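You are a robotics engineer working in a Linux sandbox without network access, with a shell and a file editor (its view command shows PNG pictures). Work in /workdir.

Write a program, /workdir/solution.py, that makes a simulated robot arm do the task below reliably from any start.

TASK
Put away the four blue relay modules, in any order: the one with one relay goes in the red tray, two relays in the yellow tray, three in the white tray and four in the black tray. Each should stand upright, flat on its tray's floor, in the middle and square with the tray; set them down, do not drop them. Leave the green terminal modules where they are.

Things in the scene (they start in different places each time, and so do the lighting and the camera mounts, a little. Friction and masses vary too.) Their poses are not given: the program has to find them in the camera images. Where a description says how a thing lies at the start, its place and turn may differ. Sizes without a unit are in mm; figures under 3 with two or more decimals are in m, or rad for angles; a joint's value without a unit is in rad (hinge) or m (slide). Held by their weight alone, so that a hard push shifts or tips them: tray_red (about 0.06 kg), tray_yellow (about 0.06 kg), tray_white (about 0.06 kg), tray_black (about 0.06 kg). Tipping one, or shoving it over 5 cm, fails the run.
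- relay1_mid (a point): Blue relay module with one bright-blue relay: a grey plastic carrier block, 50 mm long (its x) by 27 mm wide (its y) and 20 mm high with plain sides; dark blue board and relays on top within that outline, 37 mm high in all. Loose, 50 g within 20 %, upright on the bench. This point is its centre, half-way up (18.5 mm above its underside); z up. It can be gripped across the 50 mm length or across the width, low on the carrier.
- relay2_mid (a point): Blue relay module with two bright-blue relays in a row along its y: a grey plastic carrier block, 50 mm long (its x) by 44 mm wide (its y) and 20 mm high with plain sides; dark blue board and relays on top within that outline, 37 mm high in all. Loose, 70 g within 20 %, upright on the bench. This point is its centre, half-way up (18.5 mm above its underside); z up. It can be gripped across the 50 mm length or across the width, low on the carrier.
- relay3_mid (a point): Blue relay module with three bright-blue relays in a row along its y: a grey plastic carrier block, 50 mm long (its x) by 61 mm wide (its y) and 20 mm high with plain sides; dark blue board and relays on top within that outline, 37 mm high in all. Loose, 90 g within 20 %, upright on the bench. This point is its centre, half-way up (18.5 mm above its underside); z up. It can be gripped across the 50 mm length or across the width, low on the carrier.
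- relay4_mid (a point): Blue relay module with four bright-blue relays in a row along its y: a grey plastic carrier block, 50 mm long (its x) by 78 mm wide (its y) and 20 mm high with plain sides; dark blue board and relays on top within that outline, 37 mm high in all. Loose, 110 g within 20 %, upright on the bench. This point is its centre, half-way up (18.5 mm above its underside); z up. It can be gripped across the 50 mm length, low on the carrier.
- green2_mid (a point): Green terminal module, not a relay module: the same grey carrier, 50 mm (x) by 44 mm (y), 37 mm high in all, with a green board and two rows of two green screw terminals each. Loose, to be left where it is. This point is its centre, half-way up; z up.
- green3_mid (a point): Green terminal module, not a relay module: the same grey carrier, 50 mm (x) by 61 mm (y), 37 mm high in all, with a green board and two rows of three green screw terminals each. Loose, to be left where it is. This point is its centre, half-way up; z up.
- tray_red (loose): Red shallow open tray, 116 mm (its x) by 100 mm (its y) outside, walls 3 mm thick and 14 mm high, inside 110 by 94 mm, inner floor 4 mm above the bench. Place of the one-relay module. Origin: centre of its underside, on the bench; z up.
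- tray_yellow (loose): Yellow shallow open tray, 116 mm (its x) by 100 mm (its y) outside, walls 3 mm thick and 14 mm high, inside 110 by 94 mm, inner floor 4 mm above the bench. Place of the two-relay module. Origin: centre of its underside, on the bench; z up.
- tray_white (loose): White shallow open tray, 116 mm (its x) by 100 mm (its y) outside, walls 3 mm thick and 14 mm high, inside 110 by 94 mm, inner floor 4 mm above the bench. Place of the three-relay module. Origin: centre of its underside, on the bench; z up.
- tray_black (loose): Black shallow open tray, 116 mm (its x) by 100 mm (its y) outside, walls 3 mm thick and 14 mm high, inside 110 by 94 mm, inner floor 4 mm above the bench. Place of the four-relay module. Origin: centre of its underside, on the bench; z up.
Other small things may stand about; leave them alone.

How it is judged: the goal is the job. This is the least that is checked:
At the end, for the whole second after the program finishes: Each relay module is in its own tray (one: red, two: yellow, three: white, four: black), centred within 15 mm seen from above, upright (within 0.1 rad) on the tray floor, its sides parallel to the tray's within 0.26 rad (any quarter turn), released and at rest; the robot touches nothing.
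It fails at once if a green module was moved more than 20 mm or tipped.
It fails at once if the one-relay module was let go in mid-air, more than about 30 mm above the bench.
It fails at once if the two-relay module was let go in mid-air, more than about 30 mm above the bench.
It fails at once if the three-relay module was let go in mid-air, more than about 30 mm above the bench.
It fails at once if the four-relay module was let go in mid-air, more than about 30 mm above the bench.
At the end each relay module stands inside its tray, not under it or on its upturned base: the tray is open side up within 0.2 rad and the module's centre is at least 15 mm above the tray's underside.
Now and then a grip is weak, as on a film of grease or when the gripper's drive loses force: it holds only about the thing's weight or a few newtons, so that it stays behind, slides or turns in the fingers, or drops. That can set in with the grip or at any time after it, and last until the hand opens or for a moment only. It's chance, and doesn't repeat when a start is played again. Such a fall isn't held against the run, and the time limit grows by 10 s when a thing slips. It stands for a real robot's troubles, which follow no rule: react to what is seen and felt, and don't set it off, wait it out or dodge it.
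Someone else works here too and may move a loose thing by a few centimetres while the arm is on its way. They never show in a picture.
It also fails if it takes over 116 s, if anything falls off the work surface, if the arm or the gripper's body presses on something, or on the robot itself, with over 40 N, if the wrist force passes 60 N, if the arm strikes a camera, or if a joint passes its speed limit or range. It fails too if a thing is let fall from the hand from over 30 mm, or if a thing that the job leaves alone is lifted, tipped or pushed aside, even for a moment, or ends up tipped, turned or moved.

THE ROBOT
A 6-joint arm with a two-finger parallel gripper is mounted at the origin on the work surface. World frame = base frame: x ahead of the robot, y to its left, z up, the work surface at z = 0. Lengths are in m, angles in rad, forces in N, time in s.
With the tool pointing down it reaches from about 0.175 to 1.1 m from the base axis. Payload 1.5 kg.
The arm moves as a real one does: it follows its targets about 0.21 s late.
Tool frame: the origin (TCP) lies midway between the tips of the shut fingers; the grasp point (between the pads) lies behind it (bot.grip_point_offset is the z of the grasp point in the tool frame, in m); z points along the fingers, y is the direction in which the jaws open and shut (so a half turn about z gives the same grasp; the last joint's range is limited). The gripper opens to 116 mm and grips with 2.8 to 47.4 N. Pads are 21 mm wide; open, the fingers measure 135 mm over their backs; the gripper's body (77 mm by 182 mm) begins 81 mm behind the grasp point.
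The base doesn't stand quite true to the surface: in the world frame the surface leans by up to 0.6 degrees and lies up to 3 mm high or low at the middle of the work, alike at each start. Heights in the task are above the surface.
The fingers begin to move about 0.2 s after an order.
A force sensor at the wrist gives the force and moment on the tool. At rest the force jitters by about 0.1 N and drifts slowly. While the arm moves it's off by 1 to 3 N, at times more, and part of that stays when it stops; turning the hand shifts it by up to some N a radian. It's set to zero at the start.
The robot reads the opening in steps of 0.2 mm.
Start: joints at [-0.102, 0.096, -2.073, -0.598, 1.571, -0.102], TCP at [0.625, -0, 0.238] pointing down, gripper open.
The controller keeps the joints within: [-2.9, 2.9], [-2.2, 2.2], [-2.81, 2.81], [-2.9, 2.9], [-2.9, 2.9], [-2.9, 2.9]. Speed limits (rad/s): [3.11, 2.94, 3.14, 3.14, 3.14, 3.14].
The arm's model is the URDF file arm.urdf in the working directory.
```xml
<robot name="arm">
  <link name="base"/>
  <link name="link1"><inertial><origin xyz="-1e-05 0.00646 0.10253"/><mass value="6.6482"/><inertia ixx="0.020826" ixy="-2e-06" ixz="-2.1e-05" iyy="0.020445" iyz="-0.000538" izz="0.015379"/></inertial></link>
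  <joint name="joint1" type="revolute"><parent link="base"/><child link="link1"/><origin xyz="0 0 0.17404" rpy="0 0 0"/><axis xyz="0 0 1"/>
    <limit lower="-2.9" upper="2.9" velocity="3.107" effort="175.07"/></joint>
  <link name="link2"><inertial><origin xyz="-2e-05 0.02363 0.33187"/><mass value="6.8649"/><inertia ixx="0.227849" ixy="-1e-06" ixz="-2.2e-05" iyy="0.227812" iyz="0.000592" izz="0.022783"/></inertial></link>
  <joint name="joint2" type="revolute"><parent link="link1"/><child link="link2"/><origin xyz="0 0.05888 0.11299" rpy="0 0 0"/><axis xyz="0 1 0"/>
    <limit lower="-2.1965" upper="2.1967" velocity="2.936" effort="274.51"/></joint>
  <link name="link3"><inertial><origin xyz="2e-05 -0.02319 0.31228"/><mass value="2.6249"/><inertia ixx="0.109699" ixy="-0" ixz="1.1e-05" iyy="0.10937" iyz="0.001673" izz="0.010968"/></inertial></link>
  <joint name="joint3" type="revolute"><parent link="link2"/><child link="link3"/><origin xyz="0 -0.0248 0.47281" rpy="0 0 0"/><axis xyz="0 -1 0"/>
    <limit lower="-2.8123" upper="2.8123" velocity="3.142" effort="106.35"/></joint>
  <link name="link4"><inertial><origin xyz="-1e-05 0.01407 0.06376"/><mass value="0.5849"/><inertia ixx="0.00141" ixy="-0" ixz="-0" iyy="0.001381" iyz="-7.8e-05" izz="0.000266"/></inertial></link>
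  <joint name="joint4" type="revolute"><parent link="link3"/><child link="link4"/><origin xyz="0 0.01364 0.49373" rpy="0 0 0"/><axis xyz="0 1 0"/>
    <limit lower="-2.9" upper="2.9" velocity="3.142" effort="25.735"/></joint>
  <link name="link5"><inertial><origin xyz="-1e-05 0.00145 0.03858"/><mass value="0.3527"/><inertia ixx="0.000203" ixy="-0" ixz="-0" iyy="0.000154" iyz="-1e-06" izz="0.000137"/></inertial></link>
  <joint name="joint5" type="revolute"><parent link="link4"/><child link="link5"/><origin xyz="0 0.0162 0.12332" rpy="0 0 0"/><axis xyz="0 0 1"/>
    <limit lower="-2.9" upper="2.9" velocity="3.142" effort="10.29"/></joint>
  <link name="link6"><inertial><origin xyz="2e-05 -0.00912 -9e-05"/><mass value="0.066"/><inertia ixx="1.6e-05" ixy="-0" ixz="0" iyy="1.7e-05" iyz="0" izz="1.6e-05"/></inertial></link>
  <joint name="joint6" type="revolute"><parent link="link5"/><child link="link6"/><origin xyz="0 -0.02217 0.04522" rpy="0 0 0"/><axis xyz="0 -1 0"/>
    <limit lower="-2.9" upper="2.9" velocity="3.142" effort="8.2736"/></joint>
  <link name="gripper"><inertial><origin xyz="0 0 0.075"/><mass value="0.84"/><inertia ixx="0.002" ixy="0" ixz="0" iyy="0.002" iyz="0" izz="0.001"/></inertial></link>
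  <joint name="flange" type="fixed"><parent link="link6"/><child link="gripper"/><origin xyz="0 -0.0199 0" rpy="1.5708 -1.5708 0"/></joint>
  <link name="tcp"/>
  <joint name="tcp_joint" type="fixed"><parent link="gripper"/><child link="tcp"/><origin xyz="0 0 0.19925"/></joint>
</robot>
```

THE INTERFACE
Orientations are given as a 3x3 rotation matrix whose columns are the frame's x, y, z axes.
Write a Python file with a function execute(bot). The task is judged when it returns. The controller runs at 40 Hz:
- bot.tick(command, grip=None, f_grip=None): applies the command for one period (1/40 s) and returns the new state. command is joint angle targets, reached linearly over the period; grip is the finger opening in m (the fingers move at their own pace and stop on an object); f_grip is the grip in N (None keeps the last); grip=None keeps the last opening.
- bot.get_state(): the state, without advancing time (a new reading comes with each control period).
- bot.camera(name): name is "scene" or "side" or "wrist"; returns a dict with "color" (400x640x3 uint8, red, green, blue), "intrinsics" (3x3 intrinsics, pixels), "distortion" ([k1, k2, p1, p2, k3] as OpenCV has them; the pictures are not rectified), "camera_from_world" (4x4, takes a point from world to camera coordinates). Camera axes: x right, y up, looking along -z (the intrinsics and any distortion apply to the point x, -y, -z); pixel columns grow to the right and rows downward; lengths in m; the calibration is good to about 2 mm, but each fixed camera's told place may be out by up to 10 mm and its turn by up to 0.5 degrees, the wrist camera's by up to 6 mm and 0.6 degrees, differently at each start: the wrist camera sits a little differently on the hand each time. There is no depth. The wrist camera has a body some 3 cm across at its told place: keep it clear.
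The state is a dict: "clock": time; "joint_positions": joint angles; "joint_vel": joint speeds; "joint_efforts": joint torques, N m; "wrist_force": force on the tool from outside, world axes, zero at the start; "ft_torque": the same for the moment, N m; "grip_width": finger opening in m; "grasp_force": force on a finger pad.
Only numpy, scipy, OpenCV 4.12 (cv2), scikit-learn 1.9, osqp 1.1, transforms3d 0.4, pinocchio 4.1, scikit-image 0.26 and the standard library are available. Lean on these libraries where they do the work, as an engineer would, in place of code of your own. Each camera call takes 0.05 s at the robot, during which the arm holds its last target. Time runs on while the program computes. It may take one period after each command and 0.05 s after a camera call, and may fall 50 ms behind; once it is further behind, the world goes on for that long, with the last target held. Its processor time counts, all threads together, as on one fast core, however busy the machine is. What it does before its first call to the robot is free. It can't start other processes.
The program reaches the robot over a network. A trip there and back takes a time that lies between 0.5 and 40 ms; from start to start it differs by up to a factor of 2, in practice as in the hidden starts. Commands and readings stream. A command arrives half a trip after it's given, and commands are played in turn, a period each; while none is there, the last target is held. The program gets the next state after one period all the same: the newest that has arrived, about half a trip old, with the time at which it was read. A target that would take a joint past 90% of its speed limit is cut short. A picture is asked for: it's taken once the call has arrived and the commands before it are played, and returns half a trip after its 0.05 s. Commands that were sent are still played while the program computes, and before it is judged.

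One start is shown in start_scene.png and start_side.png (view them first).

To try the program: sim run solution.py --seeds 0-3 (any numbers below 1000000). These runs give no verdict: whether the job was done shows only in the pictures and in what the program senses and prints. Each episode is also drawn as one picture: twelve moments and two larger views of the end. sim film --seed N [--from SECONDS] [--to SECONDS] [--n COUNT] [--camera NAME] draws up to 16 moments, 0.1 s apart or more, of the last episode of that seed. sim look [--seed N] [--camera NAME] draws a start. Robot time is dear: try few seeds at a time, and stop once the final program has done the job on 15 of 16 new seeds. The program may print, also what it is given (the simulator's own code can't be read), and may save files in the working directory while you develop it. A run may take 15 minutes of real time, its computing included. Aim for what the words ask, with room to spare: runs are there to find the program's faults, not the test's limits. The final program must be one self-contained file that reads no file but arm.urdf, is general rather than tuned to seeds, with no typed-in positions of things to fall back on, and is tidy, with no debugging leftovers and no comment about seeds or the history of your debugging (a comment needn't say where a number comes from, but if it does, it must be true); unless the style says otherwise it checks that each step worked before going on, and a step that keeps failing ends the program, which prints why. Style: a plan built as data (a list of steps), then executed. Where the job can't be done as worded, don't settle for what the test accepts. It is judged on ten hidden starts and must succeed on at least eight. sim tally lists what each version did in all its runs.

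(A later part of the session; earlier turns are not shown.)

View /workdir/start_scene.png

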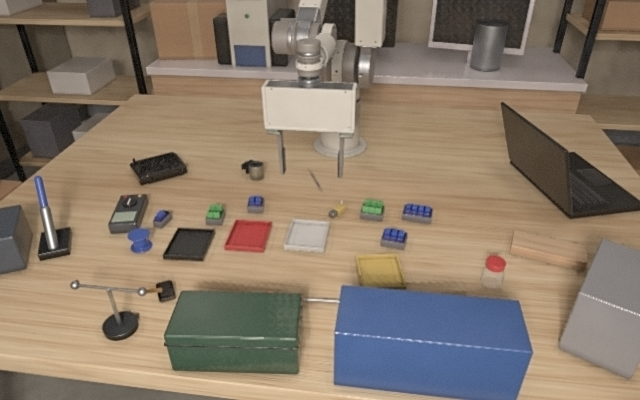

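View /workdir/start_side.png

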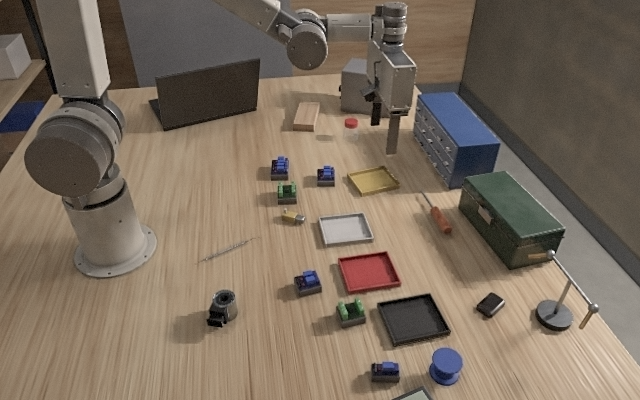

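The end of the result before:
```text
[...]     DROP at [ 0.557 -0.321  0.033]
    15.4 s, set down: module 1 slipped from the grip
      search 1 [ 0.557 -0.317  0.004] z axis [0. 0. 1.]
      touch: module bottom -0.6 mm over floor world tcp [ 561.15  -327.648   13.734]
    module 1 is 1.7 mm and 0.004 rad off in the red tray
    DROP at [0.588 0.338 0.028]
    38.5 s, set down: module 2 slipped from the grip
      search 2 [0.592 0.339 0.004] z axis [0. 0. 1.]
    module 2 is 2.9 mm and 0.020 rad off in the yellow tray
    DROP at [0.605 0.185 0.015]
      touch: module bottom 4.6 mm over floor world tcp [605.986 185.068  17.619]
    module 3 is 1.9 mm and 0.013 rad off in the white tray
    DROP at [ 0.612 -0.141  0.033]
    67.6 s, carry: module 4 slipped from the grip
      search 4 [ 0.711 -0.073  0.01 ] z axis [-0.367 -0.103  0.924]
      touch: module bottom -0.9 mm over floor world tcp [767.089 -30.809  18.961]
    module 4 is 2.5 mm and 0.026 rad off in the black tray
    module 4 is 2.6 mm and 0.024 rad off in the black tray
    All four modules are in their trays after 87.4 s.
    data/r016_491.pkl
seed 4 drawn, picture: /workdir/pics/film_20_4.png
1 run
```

View /workdir/pics/film_20_4.png

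```bash
cd /workdir; cat solution.py; awk 'length>118' solution.py | wc -l; python -m pyflakes solution.py
```

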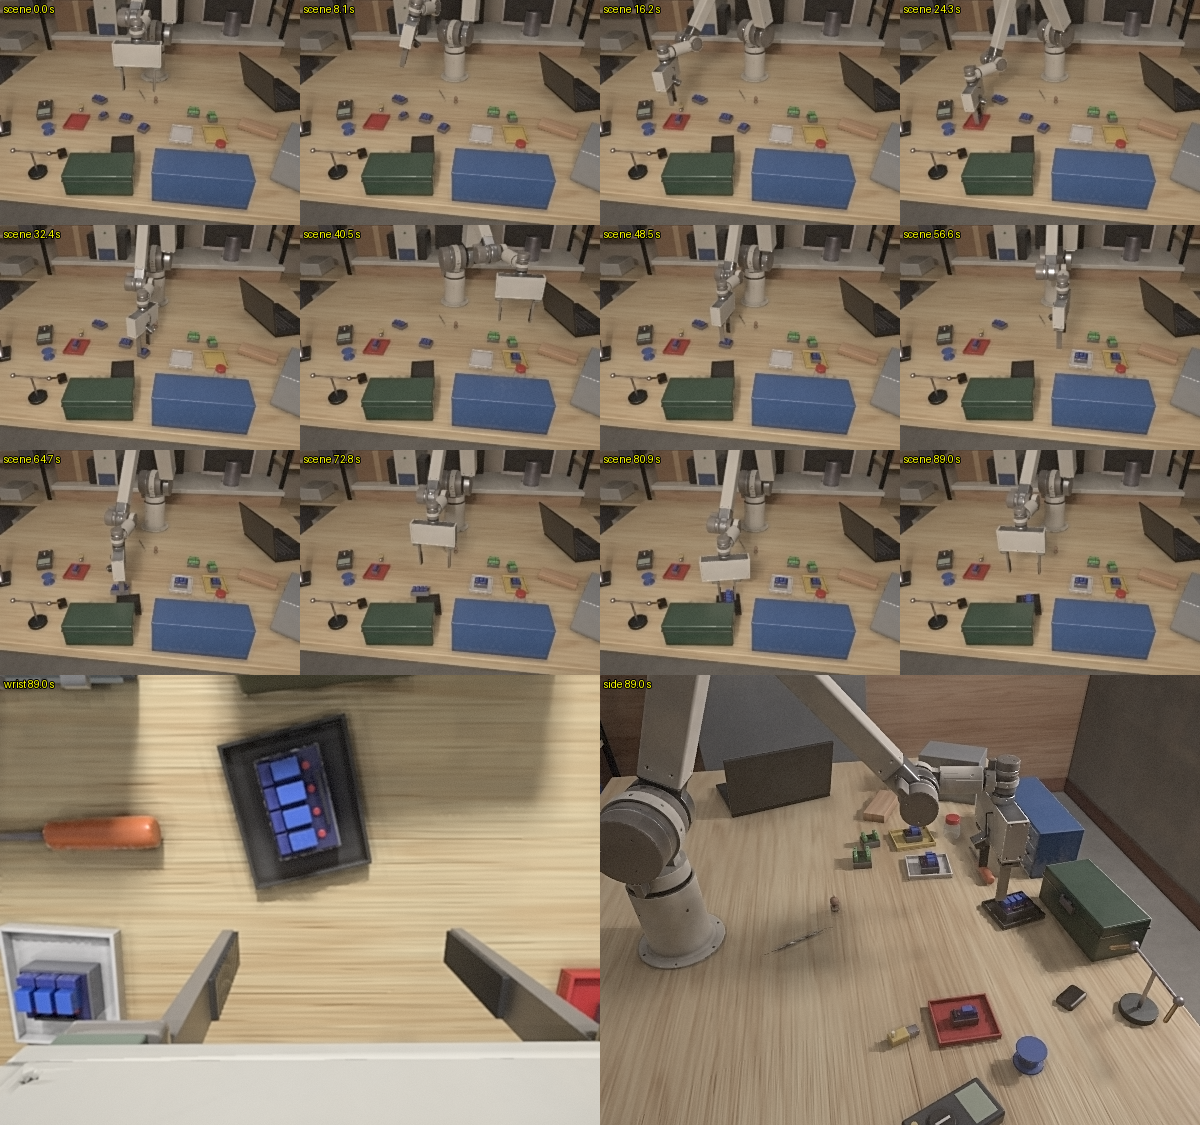

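```text
"""Put the four blue relay modules away, each in the middle of its own tray.

The wrist camera surveys the bench, calibrating its own mount and the bench plane on the wood
grain. Modules and trays are located by matching rendered box models to colour-class images.
The job itself is a list of steps (build_plan) that execute() runs; each step checks its result.

Poses are 4x4 matrices in the bench frame: the world frame, trued to the measured work surface.
"""
import contextlib
import itertools
from dataclasses import dataclass
from typing import Callable

import cv2
import numpy as np
import pinocchio as pin
from scipy.optimize import least_squares, linear_sum_assignment

cv2.setNumThreads(1)

# The job.
TRAY_OF = {1: "red", 2: "yellow", 3: "white", 4: "black"}
TRAY_CLASS = {"red": "red", "yellow": "yellow", "white": "neutral", "black": "neutral"}
MODULE_LENGTH, MODULE_HEIGHT, CARRIER_HEIGHT = 0.050, 0.037, 0.020
MODULE_WIDTH = {1: 0.027, 2: 0.044, 3: 0.061, 4: 0.078}
TRAY_OUTSIDE, TRAY_INSIDE = np.array([0.116, 0.100]), np.array([0.110, 0.094])
TRAY_HEIGHT, TRAY_FLOOR = 0.014, 0.004
MAX_FAILURES = 5        # of any one step
CENTRED, SQUARE = 0.006, 0.08    # what a placed module has to measure up to

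# The poorest model fits that count as found: a module from afar, a module from close by, a tray.
FAR_MISMATCH, MODULE_MISMATCH, TRAY_MISMATCH = 0.45, 0.2, 0.3

# The robot.
PERIOD = 1 / 40
JOINT_RANGE = np.array([2.9, 2.2, 2.81, 2.9, 2.9, 2.9]) - 0.01
JOINT_SPEED, APPROACH_SPEED, TOUCH_SPEED = 2.0, 0.045, 0.010
FULL_OPENING, FINGER_THICKNESS, PAD_WIDTH = 0.116, 0.0095, 0.021
BODY_SIZE = np.array([0.077, 0.182])
GRIP_FORCE, BUMP_FORCE, TOUCH_FORCE = 30.0, 4.0, 1.8
RELEASE_GAP = 0.004
EMPTY = 0.008           # fingers closer than this hold nothing
NEAREST = 0.36          # the elbow's range keeps a low, upright hand this far from the base
WRIST_TURN = 2.5        # the most the hand is turned from the arm's bearing

# Heights of the fingertips above the surface, and of a carried module's underside.
TRAVEL_HEIGHT, HOVER_GAP, TIP_CLEARANCE = 0.115, 0.014, 0.006
CARRY_LOW, CARRY_HIGH = 0.050, 0.085
CLUTTER_HEIGHT = 0.065  # assumed for the unknown things that stand about
MAX_TILT = 0.92

# Survey views as (x, y, z of the fingertips, yaw, tilt). Their turns and tilts differ so that the
# camera mount can be told apart from the bench plane.
SURVEY = [(0.52, 0.05, 0.36, 0.0, -0.10), (0.52, 0.17, 0.33, 1.3, -0.38),
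          (0.40, 0.00, 0.33, 0.0, 0.05), (0.52, -0.17, 0.33, -1.3, -0.38)]
WIDER_SURVEY = [(0.66, -0.25, 0.36, 0.0, -0.15), (0.66, 0.25, 0.36, 0.0, -0.15),
                (0.36, 0.25, 0.36, 0.0, 0.0), (0.36, -0.25, 0.36, 0.0, 0.0)]


class StepFailed(Exception):
    """A step did not get its result; `resume` may name the step to go on from."""

    def __init__(self, reason, resume=None):
        super().__init__(reason)
        self.resume = resume


# ---------------------------------------------------------------------------------- geometry

DOWN = np.diag([1.0, -1.0, -1.0])
UNIT_BOX = np.array(list(itertools.product((0, 1), repeat=3)), float)
X, Y, Z = np.eye(3)


def pose(position=(0, 0, 0), rotation=np.eye(3)):
    matrix = np.eye(4)
    matrix[:3, :3], matrix[:3, 3] = rotation, position
    return matrix


def turn(vector):
    return pin.exp3(np.asarray(vector, float))


def transform(matrix, points):
    return points @ matrix[:3, :3].T + matrix[:3, 3]


def tool_pose(x, y, z, yaw, tilt=0.0):
    return pose((x, y, z), turn(yaw * Z) @ turn(tilt * Y) @ DOWN)


def shifted(matrix, offset):
    return pose(matrix[:3, 3] + offset, matrix[:3, :3])


def at_height(matrix, z):
    return shifted(matrix, (z - matrix[2, 3]) * Z)


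def wrap(angle, period=2 * np.pi):
    return (angle + period / 2) % period - period / 2


def yaw_of(matrix):
    """The turn about the vertical that is left when the z axis is swung upright (or straight down)."""
    r = matrix[:3, :3] @ DOWN if matrix[2, 2] < 0 else matrix[:3, :3]
    return np.arctan2(r[1, 0] - r[0, 1], r[0, 0] + r[1, 1])


def tilt_of(rotation):
    return np.arccos(np.clip(rotation[2, 2], -1, 1))


def grid(*axes):
    return np.array(list(itertools.product(*axes)))


def box(x, y, z):
    low, high = np.array([x, y, z], float).T
    return low + UNIT_BOX * (high - low)


def span(size, centre=0.0):
    return centre - size / 2, centre + size / 2


def ramp(value, zero, one):
    return np.clip((value - zero) / (one - zero), 0, 1)


def fill_hull(image, points, colour):
    hull = cv2.convexHull(np.int32(np.clip(points, -4000, 4000) * 16))
    cv2.fillConvexPoly(image, hull, colour, cv2.LINE_8, 4)


@dataclass
class Shape:
    """Boxes (origin: middle of the underside), each with the colour classes of its sides and top."""
    boxes: np.ndarray
    paint: list
    classes: tuple
    weights: tuple

    def __post_init__(self):
        self.corners = self.boxes.reshape(-1, 3)
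        self.centre = (self.corners.min(0) + self.corners.max(0)) / 2
        self.radius = np.linalg.norm(self.corners - self.centre, axis=1).max()

    def middle(self, matrix):
        return transform(matrix, self.centre)

    def bottom(self, matrix):
        return transform(matrix, self.corners)[:, 2].min()

    def resting(self, rotation, xy, floor):
        """The pose with this rotation whose middle is over xy and whose lowest corner is on floor."""
        matrix = pose(rotation=rotation)
        return shifted(matrix, np.r_[xy - self.middle(matrix)[:2], floor - self.bottom(matrix)])


def module_shape(count):
    """Carrier, board, pin header, relays and terminals; the details are as they look in the pictures."""
    width, deck = MODULE_WIDTH[count], CARRIER_HEIGHT + 0.0016
    grey, dark = ((160, 0, 0), (255, 0, 0)), ((255, 255, 20),) * 2
    mid, bright = ((255, 255, 95),) * 2, ((255, 255, 95), (255, 255, 255))
    parts = [(box(span(MODULE_LENGTH), span(width), (0, CARRIER_HEIGHT)), grey),
             (box((-0.0217, 0.0243), span(width - 0.004), (CARRIER_HEIGHT, deck)), dark),
             (box((-0.0202, -0.0174), span(0.008 + 0.010 * count), (deck, 0.028)), grey)]
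    for y in (np.arange(count) - (count - 1) / 2) * 0.017:
        parts += [(box((-0.0043, 0.0135), span(0.0115, y), (deck, MODULE_HEIGHT)), bright),
                  (box((0.0165, 0.0243), span(0.014, y), (deck, 0.0303)), mid)]
    boxes, paint = zip(*parts)
    return Shape(np.array(boxes), paint, ("cool", "blue", "bright"), (1.0, 1.0, 1.3))


def tray_shape(colour):
    outline = box(span(TRAY_OUTSIDE[0]), span(TRAY_OUTSIDE[1]), (0, TRAY_HEIGHT))
    return Shape(outline[None], [((255,),) * 2], (TRAY_CLASS[colour],), (1.0,))


MODULES = {count: module_shape(count) for count in TRAY_OF}
TRAYS = {colour: tray_shape(colour) for colour in TRAY_OF.values()}


def hand_boxes(opening):
    """The parts of the gripper that the wrist camera sees, in the tool frame."""
    boxes = [box(span(BODY_SIZE[0]), span(0.200), (-0.150, -0.130))]
    for side in (-1, 1):
        inner = side * opening / 2
        boxes.append(box(span(PAD_WIDTH), (inner, inner + side * 0.011), (-0.092, 0)))
        boxes.append(box(span(0.026), (inner, inner + side * 0.042), (-0.110, -0.090)))
    return np.array(boxes)


# ------------------------------------------------------------------------------------ vision

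class Camera:
    """The wrist camera: its lens, its mount on the hand, and the bench plane as it measures it."""

    def __init__(self, shot, tool):
        self.K = np.array(shot["intrinsics"], float)
        self.size = shot["color"].shape[1::-1]
        self.maps = cv2.initUndistortRectifyMap(self.K, np.array(shot["distortion"], float), None,
                                                self.K, self.size, cv2.CV_16SC2)
        # The mount is kept in OpenCV's camera axes: x right, y down, z ahead.
        self.told_mount = np.linalg.inv(tool) @ self.pose_in(shot)
        self.mount = self.told_mount
        self.bench = np.eye(4)
        warmth, redness, _ = self.log_colour(shot["color"][:self.size[1] // 2])
        self.wood = float(np.median(warmth)), float(np.median(redness))

    @staticmethod
    def pose_in(shot):
        return np.linalg.inv(shot["camera_from_world"]) @ pose(rotation=DOWN)

    @staticmethod
    def log_colour(image):
        """log(R/B), log(R/G) and log(G); the two ratios hardly change in a shadow."""
        red, green, blue = cv2.split(cv2.log(cv2.GaussianBlur(np.float32(image), (3, 3), 0.7) + 8))
        return red - blue, red - green, green

    def calibrate(self, views):
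        """Fit the mount and the bench plane so that the wood grain coincides in all the views."""
        spread = np.array([3, 3, 3, 5, 5, 5, 3, 4, 4]) * 1e-3       # expected size of each error
        pivot = np.mean([view.tool[:3, 3] for view in views], axis=0) * (1, 1, 0)

        def residuals(scaled, pairs):
            p = scaled * spread
            self.mount = self.told_mount @ pose(p[:3], turn(p[3:6]))
            self.bench = pose(pivot + p[6] * Z, turn((p[7], p[8], 0))) @ pose(-pivot)
            gaps = [(weights @ (a.on_plane(pixels_a) - b.on_plane(pixels_b))[..., None]).ravel()
                    for a, pixels_a, b, pixels_b, weights in pairs]
            return np.concatenate(gaps + [scaled])

        estimate = np.zeros(9)
        for matcher in (match_keypoints, match_grain):
            pairs = list(matcher(views))
            matches = sum(len(pair[1]) for pair in pairs)
            if matches < 60:
                raise StepFailed(f"only {matches} bench features to calibrate the camera with")
            estimate = least_squares(residuals, estimate, loss="cauchy", ftol=1e-5, args=(pairs,)).x
            residuals(estimate, pairs)      # leaves the estimate in place
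            for view in views:
                view.mask_hand()


def match_keypoints(views):
    """Rough correspondences on the bare bench: (view, pixels, other view, pixels, weight)."""
    sift = cv2.SIFT_create(1500, contrastThreshold=0.008, edgeThreshold=20)
    features = []
    for view in views:
        bare = cv2.erode(np.uint8(view.visible & ~view.clutter), np.ones((9, 9)))
        keys, descriptors = sift.detectAndCompute(cv2.cvtColor(view.image, cv2.COLOR_RGB2GRAY), bare)
        if len(keys) > 1:
            features.append((view, np.array([key.pt for key in keys]), descriptors))
    for (a, pixels_a, keys_a), (b, pixels_b, keys_b) in itertools.combinations(features, 2):
        found = [(best.queryIdx, best.trainIdx) for best, second in cv2.BFMatcher().knnMatch(keys_a, keys_b, 2)
                 if best.distance < 0.8 * second.distance]
        i, j = np.array(found, int).reshape(-1, 2).T
        near = np.linalg.norm(a.on_plane(pixels_a[i]) - b.on_plane(pixels_b[j]), axis=1) < 0.03
        yield a, pixels_a[i[near]], b, pixels_b[j[near]], np.eye(2) / 0.001


def match_grain(views):
    """Fine correspondences, by optical flow between plan views that already nearly coincide."""
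    origin, cell, shape, window = np.array([0.2, -0.6]), 0.0013, (920, 540), (31, 31)
    plans = []
    for view in views:
        grain = view.plan(np.log(np.float32(view.image[..., 1]) + 8), origin, cell, shape, 0.0, cv2.INTER_CUBIC)
        grain = cv2.GaussianBlur(grain, (0, 0), 1) - cv2.GaussianBlur(grain, (0, 0), 3)
        bare = view.plan(np.uint8(view.visible & ~view.clutter & (view.level > -0.45)), origin, cell, shape)
        plans.append((view, np.uint8(np.clip(128 + 1500 * grain, 0, 255)), cv2.erode(bare, np.ones((41, 41)))))
    spots = grid(range(18, shape[1] - 18, 18), range(18, shape[0] - 18, 18))
    for (a, grain_a, bare_a), (b, grain_b, bare_b) in itertools.combinations(plans, 2):
        starts = np.float32(spots[(bare_a & bare_b)[spots[:, 1], spots[:, 0]] > 0])
        if len(starts) == 0:
            continue
        ends, status, _ = cv2.calcOpticalFlowPyrLK(grain_a, grain_b, starts, None, winSize=window, maxLevel=0)
        good = (status[:, 0] > 0) & (np.linalg.norm(ends - starts, axis=1) < 4)
        # A match is sharp across the grain and vague along it.
        slopes = [np.reshape(np.gradient(np.float32(cv2.getRectSubPix(grain_a, window, tuple(start))))[::-1], (2, -1))
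                  for start in starts[good].tolist()]
        directions = np.linalg.eigh(np.reshape([s @ s.T for s in slopes], (-1, 2, 2)))[1]
        weights = np.array([[1 / 0.0015], [1 / 0.0003]]) * directions.transpose(0, 2, 1)
        pixels_a, pixels_b = (view.project(np.c_[origin + points[good] * cell, np.zeros(good.sum())])
                              for view, points in ((a, starts), (b, ends)))
        yield a, pixels_a, b, pixels_b, weights


class View:
    """A rectified wrist picture with its colour classes, each an image of values from 0 to 1."""

    def __init__(self, camera, shot, opening):
        self.camera = camera
        self.world_tool = camera.pose_in(shot) @ np.linalg.inv(camera.told_mount)
        self.image = cv2.remap(shot["color"], *camera.maps, cv2.INTER_LINEAR)
        self.opening = opening
        self.mask_hand()

        warmth, redness, level = camera.log_colour(self.image)
        wood_warmth, wood_redness = camera.wood
        self.clutter = (np.abs(warmth - wood_warmth) > 0.17) | (np.abs(redness - wood_redness) > 0.11)
        wood = level[::4, ::4][(self.visible & ~self.clutter)[::4, ::4]]
        self.level = level - np.percentile(wood if wood.size > 100 else level, 60)
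        yellowness = warmth - redness
        blue, shine = ramp(yellowness, -0.04, -0.17), np.float32(self.image[..., 2])
        darkness = ramp(self.level, -0.55, -1.3)
        cool = np.maximum(ramp(1 - warmth / wood_warmth + 0.7 * darkness, 0.25, 0.6), blue)
        green = ramp(redness, -0.08, -0.18) * (1 - blue)
        neutral = cool * (1 - blue) * (1 - green) * ramp(redness - wood_redness, 0.15, 0.05)
        self.clutter |= cool > 0.6
        self.classes = {
            "cool": cool, "blue": blue, "green": green, "neutral": neutral,
            "bright": blue * ramp(shine / cv2.dilate(shine * (blue > 0.9) + 1, np.ones((41, 41))), 0.45, 0.9),
            "red": ramp(redness - wood_redness, 0.06, 0.24),
            "yellow": (ramp(yellowness - (wood_warmth - wood_redness), 0.07, 0.25)
                       * ramp(redness - wood_redness, 0.25, 0.12)),
        }
        for name in ("red", "yellow"):      # glare can bleach a tray's floor inside its rim
            rim = np.uint8((self.classes[name] > 0.5) & self.visible)
            outlines = cv2.findContours(rim, cv2.RETR_EXTERNAL, cv2.CHAIN_APPROX_SIMPLE)[0]
            inside = cv2.erode(cv2.drawContours(rim, outlines, -1, 1, cv2.FILLED), np.ones((3, 3)))
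            self.classes[name] = np.maximum(self.classes[name], inside)

    def mask_hand(self):
        self.visible = ~self.silhouette(transform(self.tool, hand_boxes(self.opening)), 4)

    @property
    def tool(self):
        return np.linalg.inv(self.camera.bench) @ self.world_tool

    @property
    def eye(self):
        return self.tool @ self.camera.mount
< truncated lines 336-1001 >
... tall_room = self.map.clearance(greens=False)
        trays = [transform(tray, TRAYS[c].corners) for c, tray in self.trays.items() if c != TRAY_OF[count]]
        any_room, tray_room = self.map.clearance(self.standing_boxes(count)), self.map.clearance(trays, False)
        across = np.cross(Z, path[-1, :3, 3] - path[0, :3, 3])
        routes = []
        for share in np.linspace(-0.4, 0.4, 17):
            points = swept + (4 * u * (1 - u) * share * across)[:, None]
            radii = np.linalg.norm(points.mean(1)[:, :2], axis=1)
            if radii.min() < min(NEAREST + 0.02, radii[0], radii[-1]) - 1e-6 or radii.max() > max(0.75, radii[0], radii[-1]):
                continue
            blocked = tall_room(points).min() < min(0.010, tall_room(swept[[0, -1]]).min())
            cost = blocked + 3 * np.mean(any_room(points) < 0.01) + np.mean(tray_room(points) < 0.005) + share ** 2
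            routes.append((cost, CARRY_HIGH if blocked else CARRY_LOW, share * across))
        return min(routes, key=lambda route: route[0])[1:]

    # The load.

    def load_at(self, count, tool, height):
        """The tool pose raised or lowered so that the held module's underside is at a height."""
        return shifted(tool, (height - MODULES[count].bottom(tool @ self.grasp.in_hand)) * Z)

    def grip_changed(self):
        """Whether the jaws have moved; while they have not, the module is taken to be in them."""
        if abs(self.arm.opening - self.grasp.width) > 0.003:
            return True
        if self.held:
            self.modules[self.held] = self.arm.tool @ self.grasp.in_hand
        return False

    def load_spot(self, count, view):
        """The middle, in pixels, of the blue that shows where the held module should be."""
        near = view.silhouette([transform(view.tool @ self.grasp.in_hand, MODULES[count].corners)], 12)
        moments = cv2.moments(view.classes["blue"] * (near & view.visible))
        return np.array([moments["m10"], moments["m01"]]) / (moments["m00"] + 1)

    def check_load(self, count):
        """See and feel whether the module is still in the hand, and how; return the view."""
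        view = self.arm.look(0.003)
        if self.grip_changed():
            self.recover_slip(count)
        if np.linalg.norm(self.load_spot(count, view) - self.grasp.spot) > 3:
            self.refit_load(count, view)
        self.modules[count] = view.tool @ self.grasp.in_hand
        return view

    def refit_load(self, count, view):
        """Measure how the module has slid along the fingers or turned between them."""
        shape, expected, axes = MODULES[count], view.tool @ self.grasp.in_hand, view.tool[:3, :3]
        middle = shape.middle(expected)
        patch = Patch(view, shape, middle, shape.radius + 0.025)
        best = refine([patch], expected, IN_JAWS, axes).pose
        for angle in np.linspace(-1.5, 1.5, 7):
            start = pose(middle + 0.008 * axes[:, 2], turn(angle * axes[:, 1])) @ pose(-middle) @ expected
            other = refine([patch], start, IN_JAWS, axes).pose
            if misfit([patch], other) < 0.8 * misfit([patch], best):
                best = other
        if misfit([patch], best) < 0.7 * misfit([patch], expected):
            slide = np.linalg.norm(shape.middle(best) - middle)
            swing = np.linalg.norm(pin.log3(best[:3, :3] @ expected[:3, :3].T))
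            print(f"module {count} has slid {slide * 1000:.0f} mm and turned {swing:.2f} rad in the fingers")
            self.grasp.in_hand = np.linalg.inv(view.tool) @ best
        self.grasp.spot = self.load_spot(count, view)

    def feel_down(self, tool, floor, drop, interrupt):
        """Go down to a tool pose until the load is supported, briskly while it must still be clear.

        `drop` is the most that the load hangs below the tool. The fingertips stay off the floor,
        even if the load slides up between them unfelt.
        """
        tips = transform(tool, finger_points(self.arm.opening, self.arm.opening))[:, 2].min()
        lowest = shifted(tool, (floor + 0.003 - tips) * Z)
        near = at_height(tool, max(floor + drop + 0.004, lowest[2, 3] + 0.002))
        rest = min(self.arm.upward_force, BUMP_FORCE)
        if near[2, 3] < self.arm.aim[2, 3] and not self.arm.creep(near, APPROACH_SPEED, rest + BUMP_FORCE, interrupt):
            self.arm.wait(0.2)
        self.arm.creep(lowest, TOUCH_SPEED, rest + TOUCH_FORCE, interrupt)

    def release(self):
        self.arm.open(self.arm.opening + 2 * RELEASE_GAP)
        self.held = None

    def lower_load(self, count, tool, floor):
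        """Lower the held module until it is felt to stand, and let go of it there."""
        self.feel_down(tool, floor, self.load_at(count, tool, 0.0)[2, 3], self.grip_changed)
        if self.grip_changed():
            self.recover_slip(count)
        if MODULES[count].bottom(self.modules[count]) > 0.024:
            self.arm.move(shifted(self.arm.aim, 0.02 * Z))
            raise StepFailed(f"module {count} met something well above the floor", ("carry", count))
        self.release()

    def recover_slip(self, count, under_way=False):
        """The jaws have moved: the module is gone, or caught again by its relays in some unknown way.

        A caught one is put down by feel, in its tray if it was under way. Then it is looked for anew.
        """
        def empty():
            return self.arm.opening < EMPTY

        self.arm.close()
        if under_way and not empty():
            self.arm.rise(CARRY_LOW + MODULE_HEIGHT)
            above = shifted(self.arm.aim, (self.trays[TRAY_OF[count]] - self.arm.aim)[:3, 3] * (1, 1, 0))
            self.arm.move(above, 0.25, interrupt=empty)
            self.arm.settle()
            self.modules[count] = self.arm.tool @ self.grasp.in_hand
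        if not empty():
            self.feel_down(self.arm.aim, self.floor_at(self.arm.aim[:2, 3]), MODULE_HEIGHT, empty)
            self.release()
        self.held = None
        self.fallen.add(count)
        raise StepFailed(f"module {count} slipped from the grip", ("find", count))

    def stand_back(self):
        """Leave the hand empty and clear of everything."""
        if self.held and self.arm.opening > EMPTY:
            self.lower_load(self.held, self.arm.aim, self.floor_at(self.arm.aim[:2, 3]))
        self.arm.rise(TRAVEL_HEIGHT)

    def placement_error(self, count):
        """(distance, skew, tilt) of a module from standing square in the middle of its tray."""
        relative = np.linalg.inv(self.trays[TRAY_OF[count]]) @ self.modules[count]
        return np.linalg.norm(relative[:2, 3]), abs(wrap(yaw_of(relative), np.pi / 2)), tilt_of(relative)

    def well_placed(self, count):
        return np.all(np.array(self.placement_error(count)) < (CENTRED, SQUARE, SQUARE))

    # The steps of the plan.

    def survey(self):
        first = not self.survey_views
        views = [self.arm.look()]
        for x, y, z, yaw, tilt in SURVEY if first else WIDER_SURVEY:
            self.arm.move(tool_pose(x, y, z, yaw, tilt), 0.45, grip=0.0)
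            views.append(self.arm.look())
        self.survey_views += views
        self.arm.camera.calibrate(self.survey_views)
        self.identify_modules()
        self.identify_trays()
        missing = ([f"module {n}" for n in MODULES if n not in self.modules]
                   + [f"the {colour} tray" for colour in TRAYS if colour not in self.trays])
        if missing:
            raise StepFailed("could not find " + ", ".join(missing))
        for view in self.survey_views:
            self.update_map(view, renew=0.0)

    def find(self, count):
        self.stand_back()
        if count not in self.fallen:
            self.fallen.add(count)      # until it has been seen standing
            self.arm.move(at_height(self.plan_grasp(count), TRAVEL_HEIGHT), grip=FULL_OPENING)
            view = self.arm.look(0.003)
            if self.track_module(count, view):
                self.fallen.discard(count)
                self.track_trays_near(self.centre_of(count), view)
                self.update_map(view)
                return
        self.search_module(count)
        self.fallen.discard(count)
        if self.well_placed(count):
            self.check(count)

    def reach(self, count):
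        tool = self.plan_grasp(count)
        top = max(MODULE_HEIGHT, transform(self.modules[count], MODULES[count].corners)[:, 2].max())
        way_out = self.grasp.way_out
        hover = shifted(tool, way_out / way_out[2] * (top + HOVER_GAP - tool[2, 3]))
        above = at_height(hover, max(TRAVEL_HEIGHT, hover[2, 3]))
        if np.abs(above - self.arm.aim).max() > 0.04:
            self.arm.move(above, grip=self.grasp.opening)
        self.arm.move(hover, grip=self.grasp.opening)
        self.arm.open(self.grasp.opening)
        if not self.follow_module(count, self.arm.look()):
            raise StepFailed(f"module {count} has been moved")
        if not self.arm.creep(self.grasp_pose(count), APPROACH_SPEED, self.arm.upward_force + BUMP_FORCE):
            self.arm.move(hover)
            self.blocked.append(tool)
            self.fallen.add(count)
            raise StepFailed(f"the fingers met something on the way down to module {count}")

    def grip(self, count):
        view = self.arm.look()
        if not self.follow_module(count, view):
            raise StepFailed(f"module {count} is not between the fingers")
        self.arm.close()
        if self.modules[count][2, 2] < 0.5:     # on its side, its length and width can be confused
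            self.grasp.width = min(MODULE_LENGTH, MODULE_WIDTH[count], key=lambda w: abs(w - self.arm.opening))
        if self.grip_changed():
            felt = self.arm.opening
            self.arm.open(self.grasp.opening)
            self.fallen.add(count)
            raise StepFailed(f"module {count} felt {felt * 1000:.0f} mm wide, not {self.grasp.width * 1000:.0f}")
        self.held = count
        self.grasp.width = self.arm.opening
        # The jaws centre and square the module; only its place along the pads is left to measure.
        self.grasp.in_hand[0, 3] = (np.linalg.inv(view.tool) @ self.modules[count])[0, 3]
        self.grasp.spot = self.load_spot(count, self.arm.look())

    def lift(self, count):
        if not self.arm.move(self.load_at(count, self.arm.aim, CARRY_LOW), 0.15, interrupt=self.grip_changed):
            self.recover_slip(count)
        self.check_load(count)

    def carry(self, count):
        goal = self.plan_placement(count)
        height, bow = self.plan_route(count, goal)
        moves = [(self.load_at(count, self.arm.aim, height), np.zeros(3)),
                 (self.load_at(count, goal, height), bow), (self.load_at(count, goal, CARRY_LOW), np.zeros(3))]
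        for target, bend in moves:
            if np.abs(target - self.arm.aim).max() > 0.004:
                self.carry_to(count, target, bend)

    def carry_to(self, count, target, bow=np.zeros(3)):
        if not self.arm.move(target, 0.25, bow, interrupt=self.grip_changed):
            self.recover_slip(count, under_way=True)

    def set_down(self, count):
        colour = TRAY_OF[count]
        for _ in range(4):
            view = self.check_load(count)
            if not self.track_tray(colour, view):
                self.carry_to(count, shifted(self.arm.aim, 0.06 * Z))
                continue
            tool = self.plan_placement(count)
            above = self.load_at(count, tool, CARRY_LOW)
            if np.abs(above - self.arm.aim)[:3, 3].max() < 0.008 and np.abs(above - self.arm.aim).max() < 0.1:
                self.lower_load(count, tool, TRAY_FLOOR)
                return
            self.carry_to(count, above)
        raise StepFailed(f"could not line module {count} up with the {colour} tray")

    def check(self, count):
        self.arm.rise(TRAVEL_HEIGHT)
        colour = TRAY_OF[count]
        view = self.view_from_above(self.trays[colour][:2, 3], TRAVEL_HEIGHT, yaw_of(self.arm.aim))
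        self.placed.discard(count)
        if not self.track_module(count, view):
            self.fallen.add(count)
            raise StepFailed(f"module {count} is not standing in the {colour} tray", ("find", count))
        if not self.track_tray(colour, view):
            raise StepFailed(f"the {colour} tray is not to be seen around module {count}", ("check", count))
        distance, skew, _ = self.placement_error(count)
        result = f"module {count} is {distance * 1000:.1f} mm and {skew:.3f} rad off in the {colour} tray"
        if not self.well_placed(count):
            raise StepFailed(result, ("find", count))
        print(result)
        self.placed.add(count)

    def inspect(self):
        """Look over all the trays once more, and closely at any that seems wrong."""
        places = np.array([tray[:2, 3] for tray in self.trays.values()])
        view = self.view_from_above((places.min(0) + places.max(0)) / 2 - (0.03, 0), 0.36, 0.0, opening=0.0)
        for count, colour in TRAY_OF.items():
            if not (self.track_module(count, view) and self.track_tray(colour, view) and self.well_placed(count)):
                self.check(count)


# --------------------------------------------------------------------------------- the plan

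@dataclass(frozen=True)
class Step:
    name: str
    action: Callable
    count: int = 0          # the module that the step works on, if any
    retry_from: str = ""    # the step to go back to when this one fails (by default, itself)


def build_plan():
    plan = [Step("survey", Job.survey)]
    for count in TRAY_OF:
        plan += [Step("find", Job.find, count),
                 Step("reach", Job.reach, count, "find"),
                 Step("grip", Job.grip, count, "find"),
                 Step("lift", Job.lift, count, "find"),
                 Step("carry", Job.carry, count),
                 Step("set down", Job.set_down, count, "carry"),
                 Step("check", Job.check, count, "find")]
    return plan + [Step("inspect", Job.inspect)]


def execute(bot):
    plan = build_plan()
    position = {(step.name, step.count): i for i, step in enumerate(plan)}
    failures = [0] * len(plan)
    job = Job(bot)
    i = 0
    while i < len(plan):
        step = plan[i]
        try:
            if step.count not in job.placed:
                step.action(job, *([step.count] if step.count else []))
            i += 1
        except StepFailed as failure:
            print(f"{job.arm.state['clock']:.1f} s, {step.name}: {failure}")
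            failures[i] += 1
            if failures[i] >= MAX_FAILURES:
                print(f"Giving up: step '{step.name}' failed {failures[i]} times.")
                with contextlib.suppress(StepFailed):
                    job.stand_back()
                return
            i = position[failure.resume or (step.retry_from or step.name, step.count)]
    print(f"All four modules are in their trays after {job.arm.state['clock']:.1f} s.")
1
```

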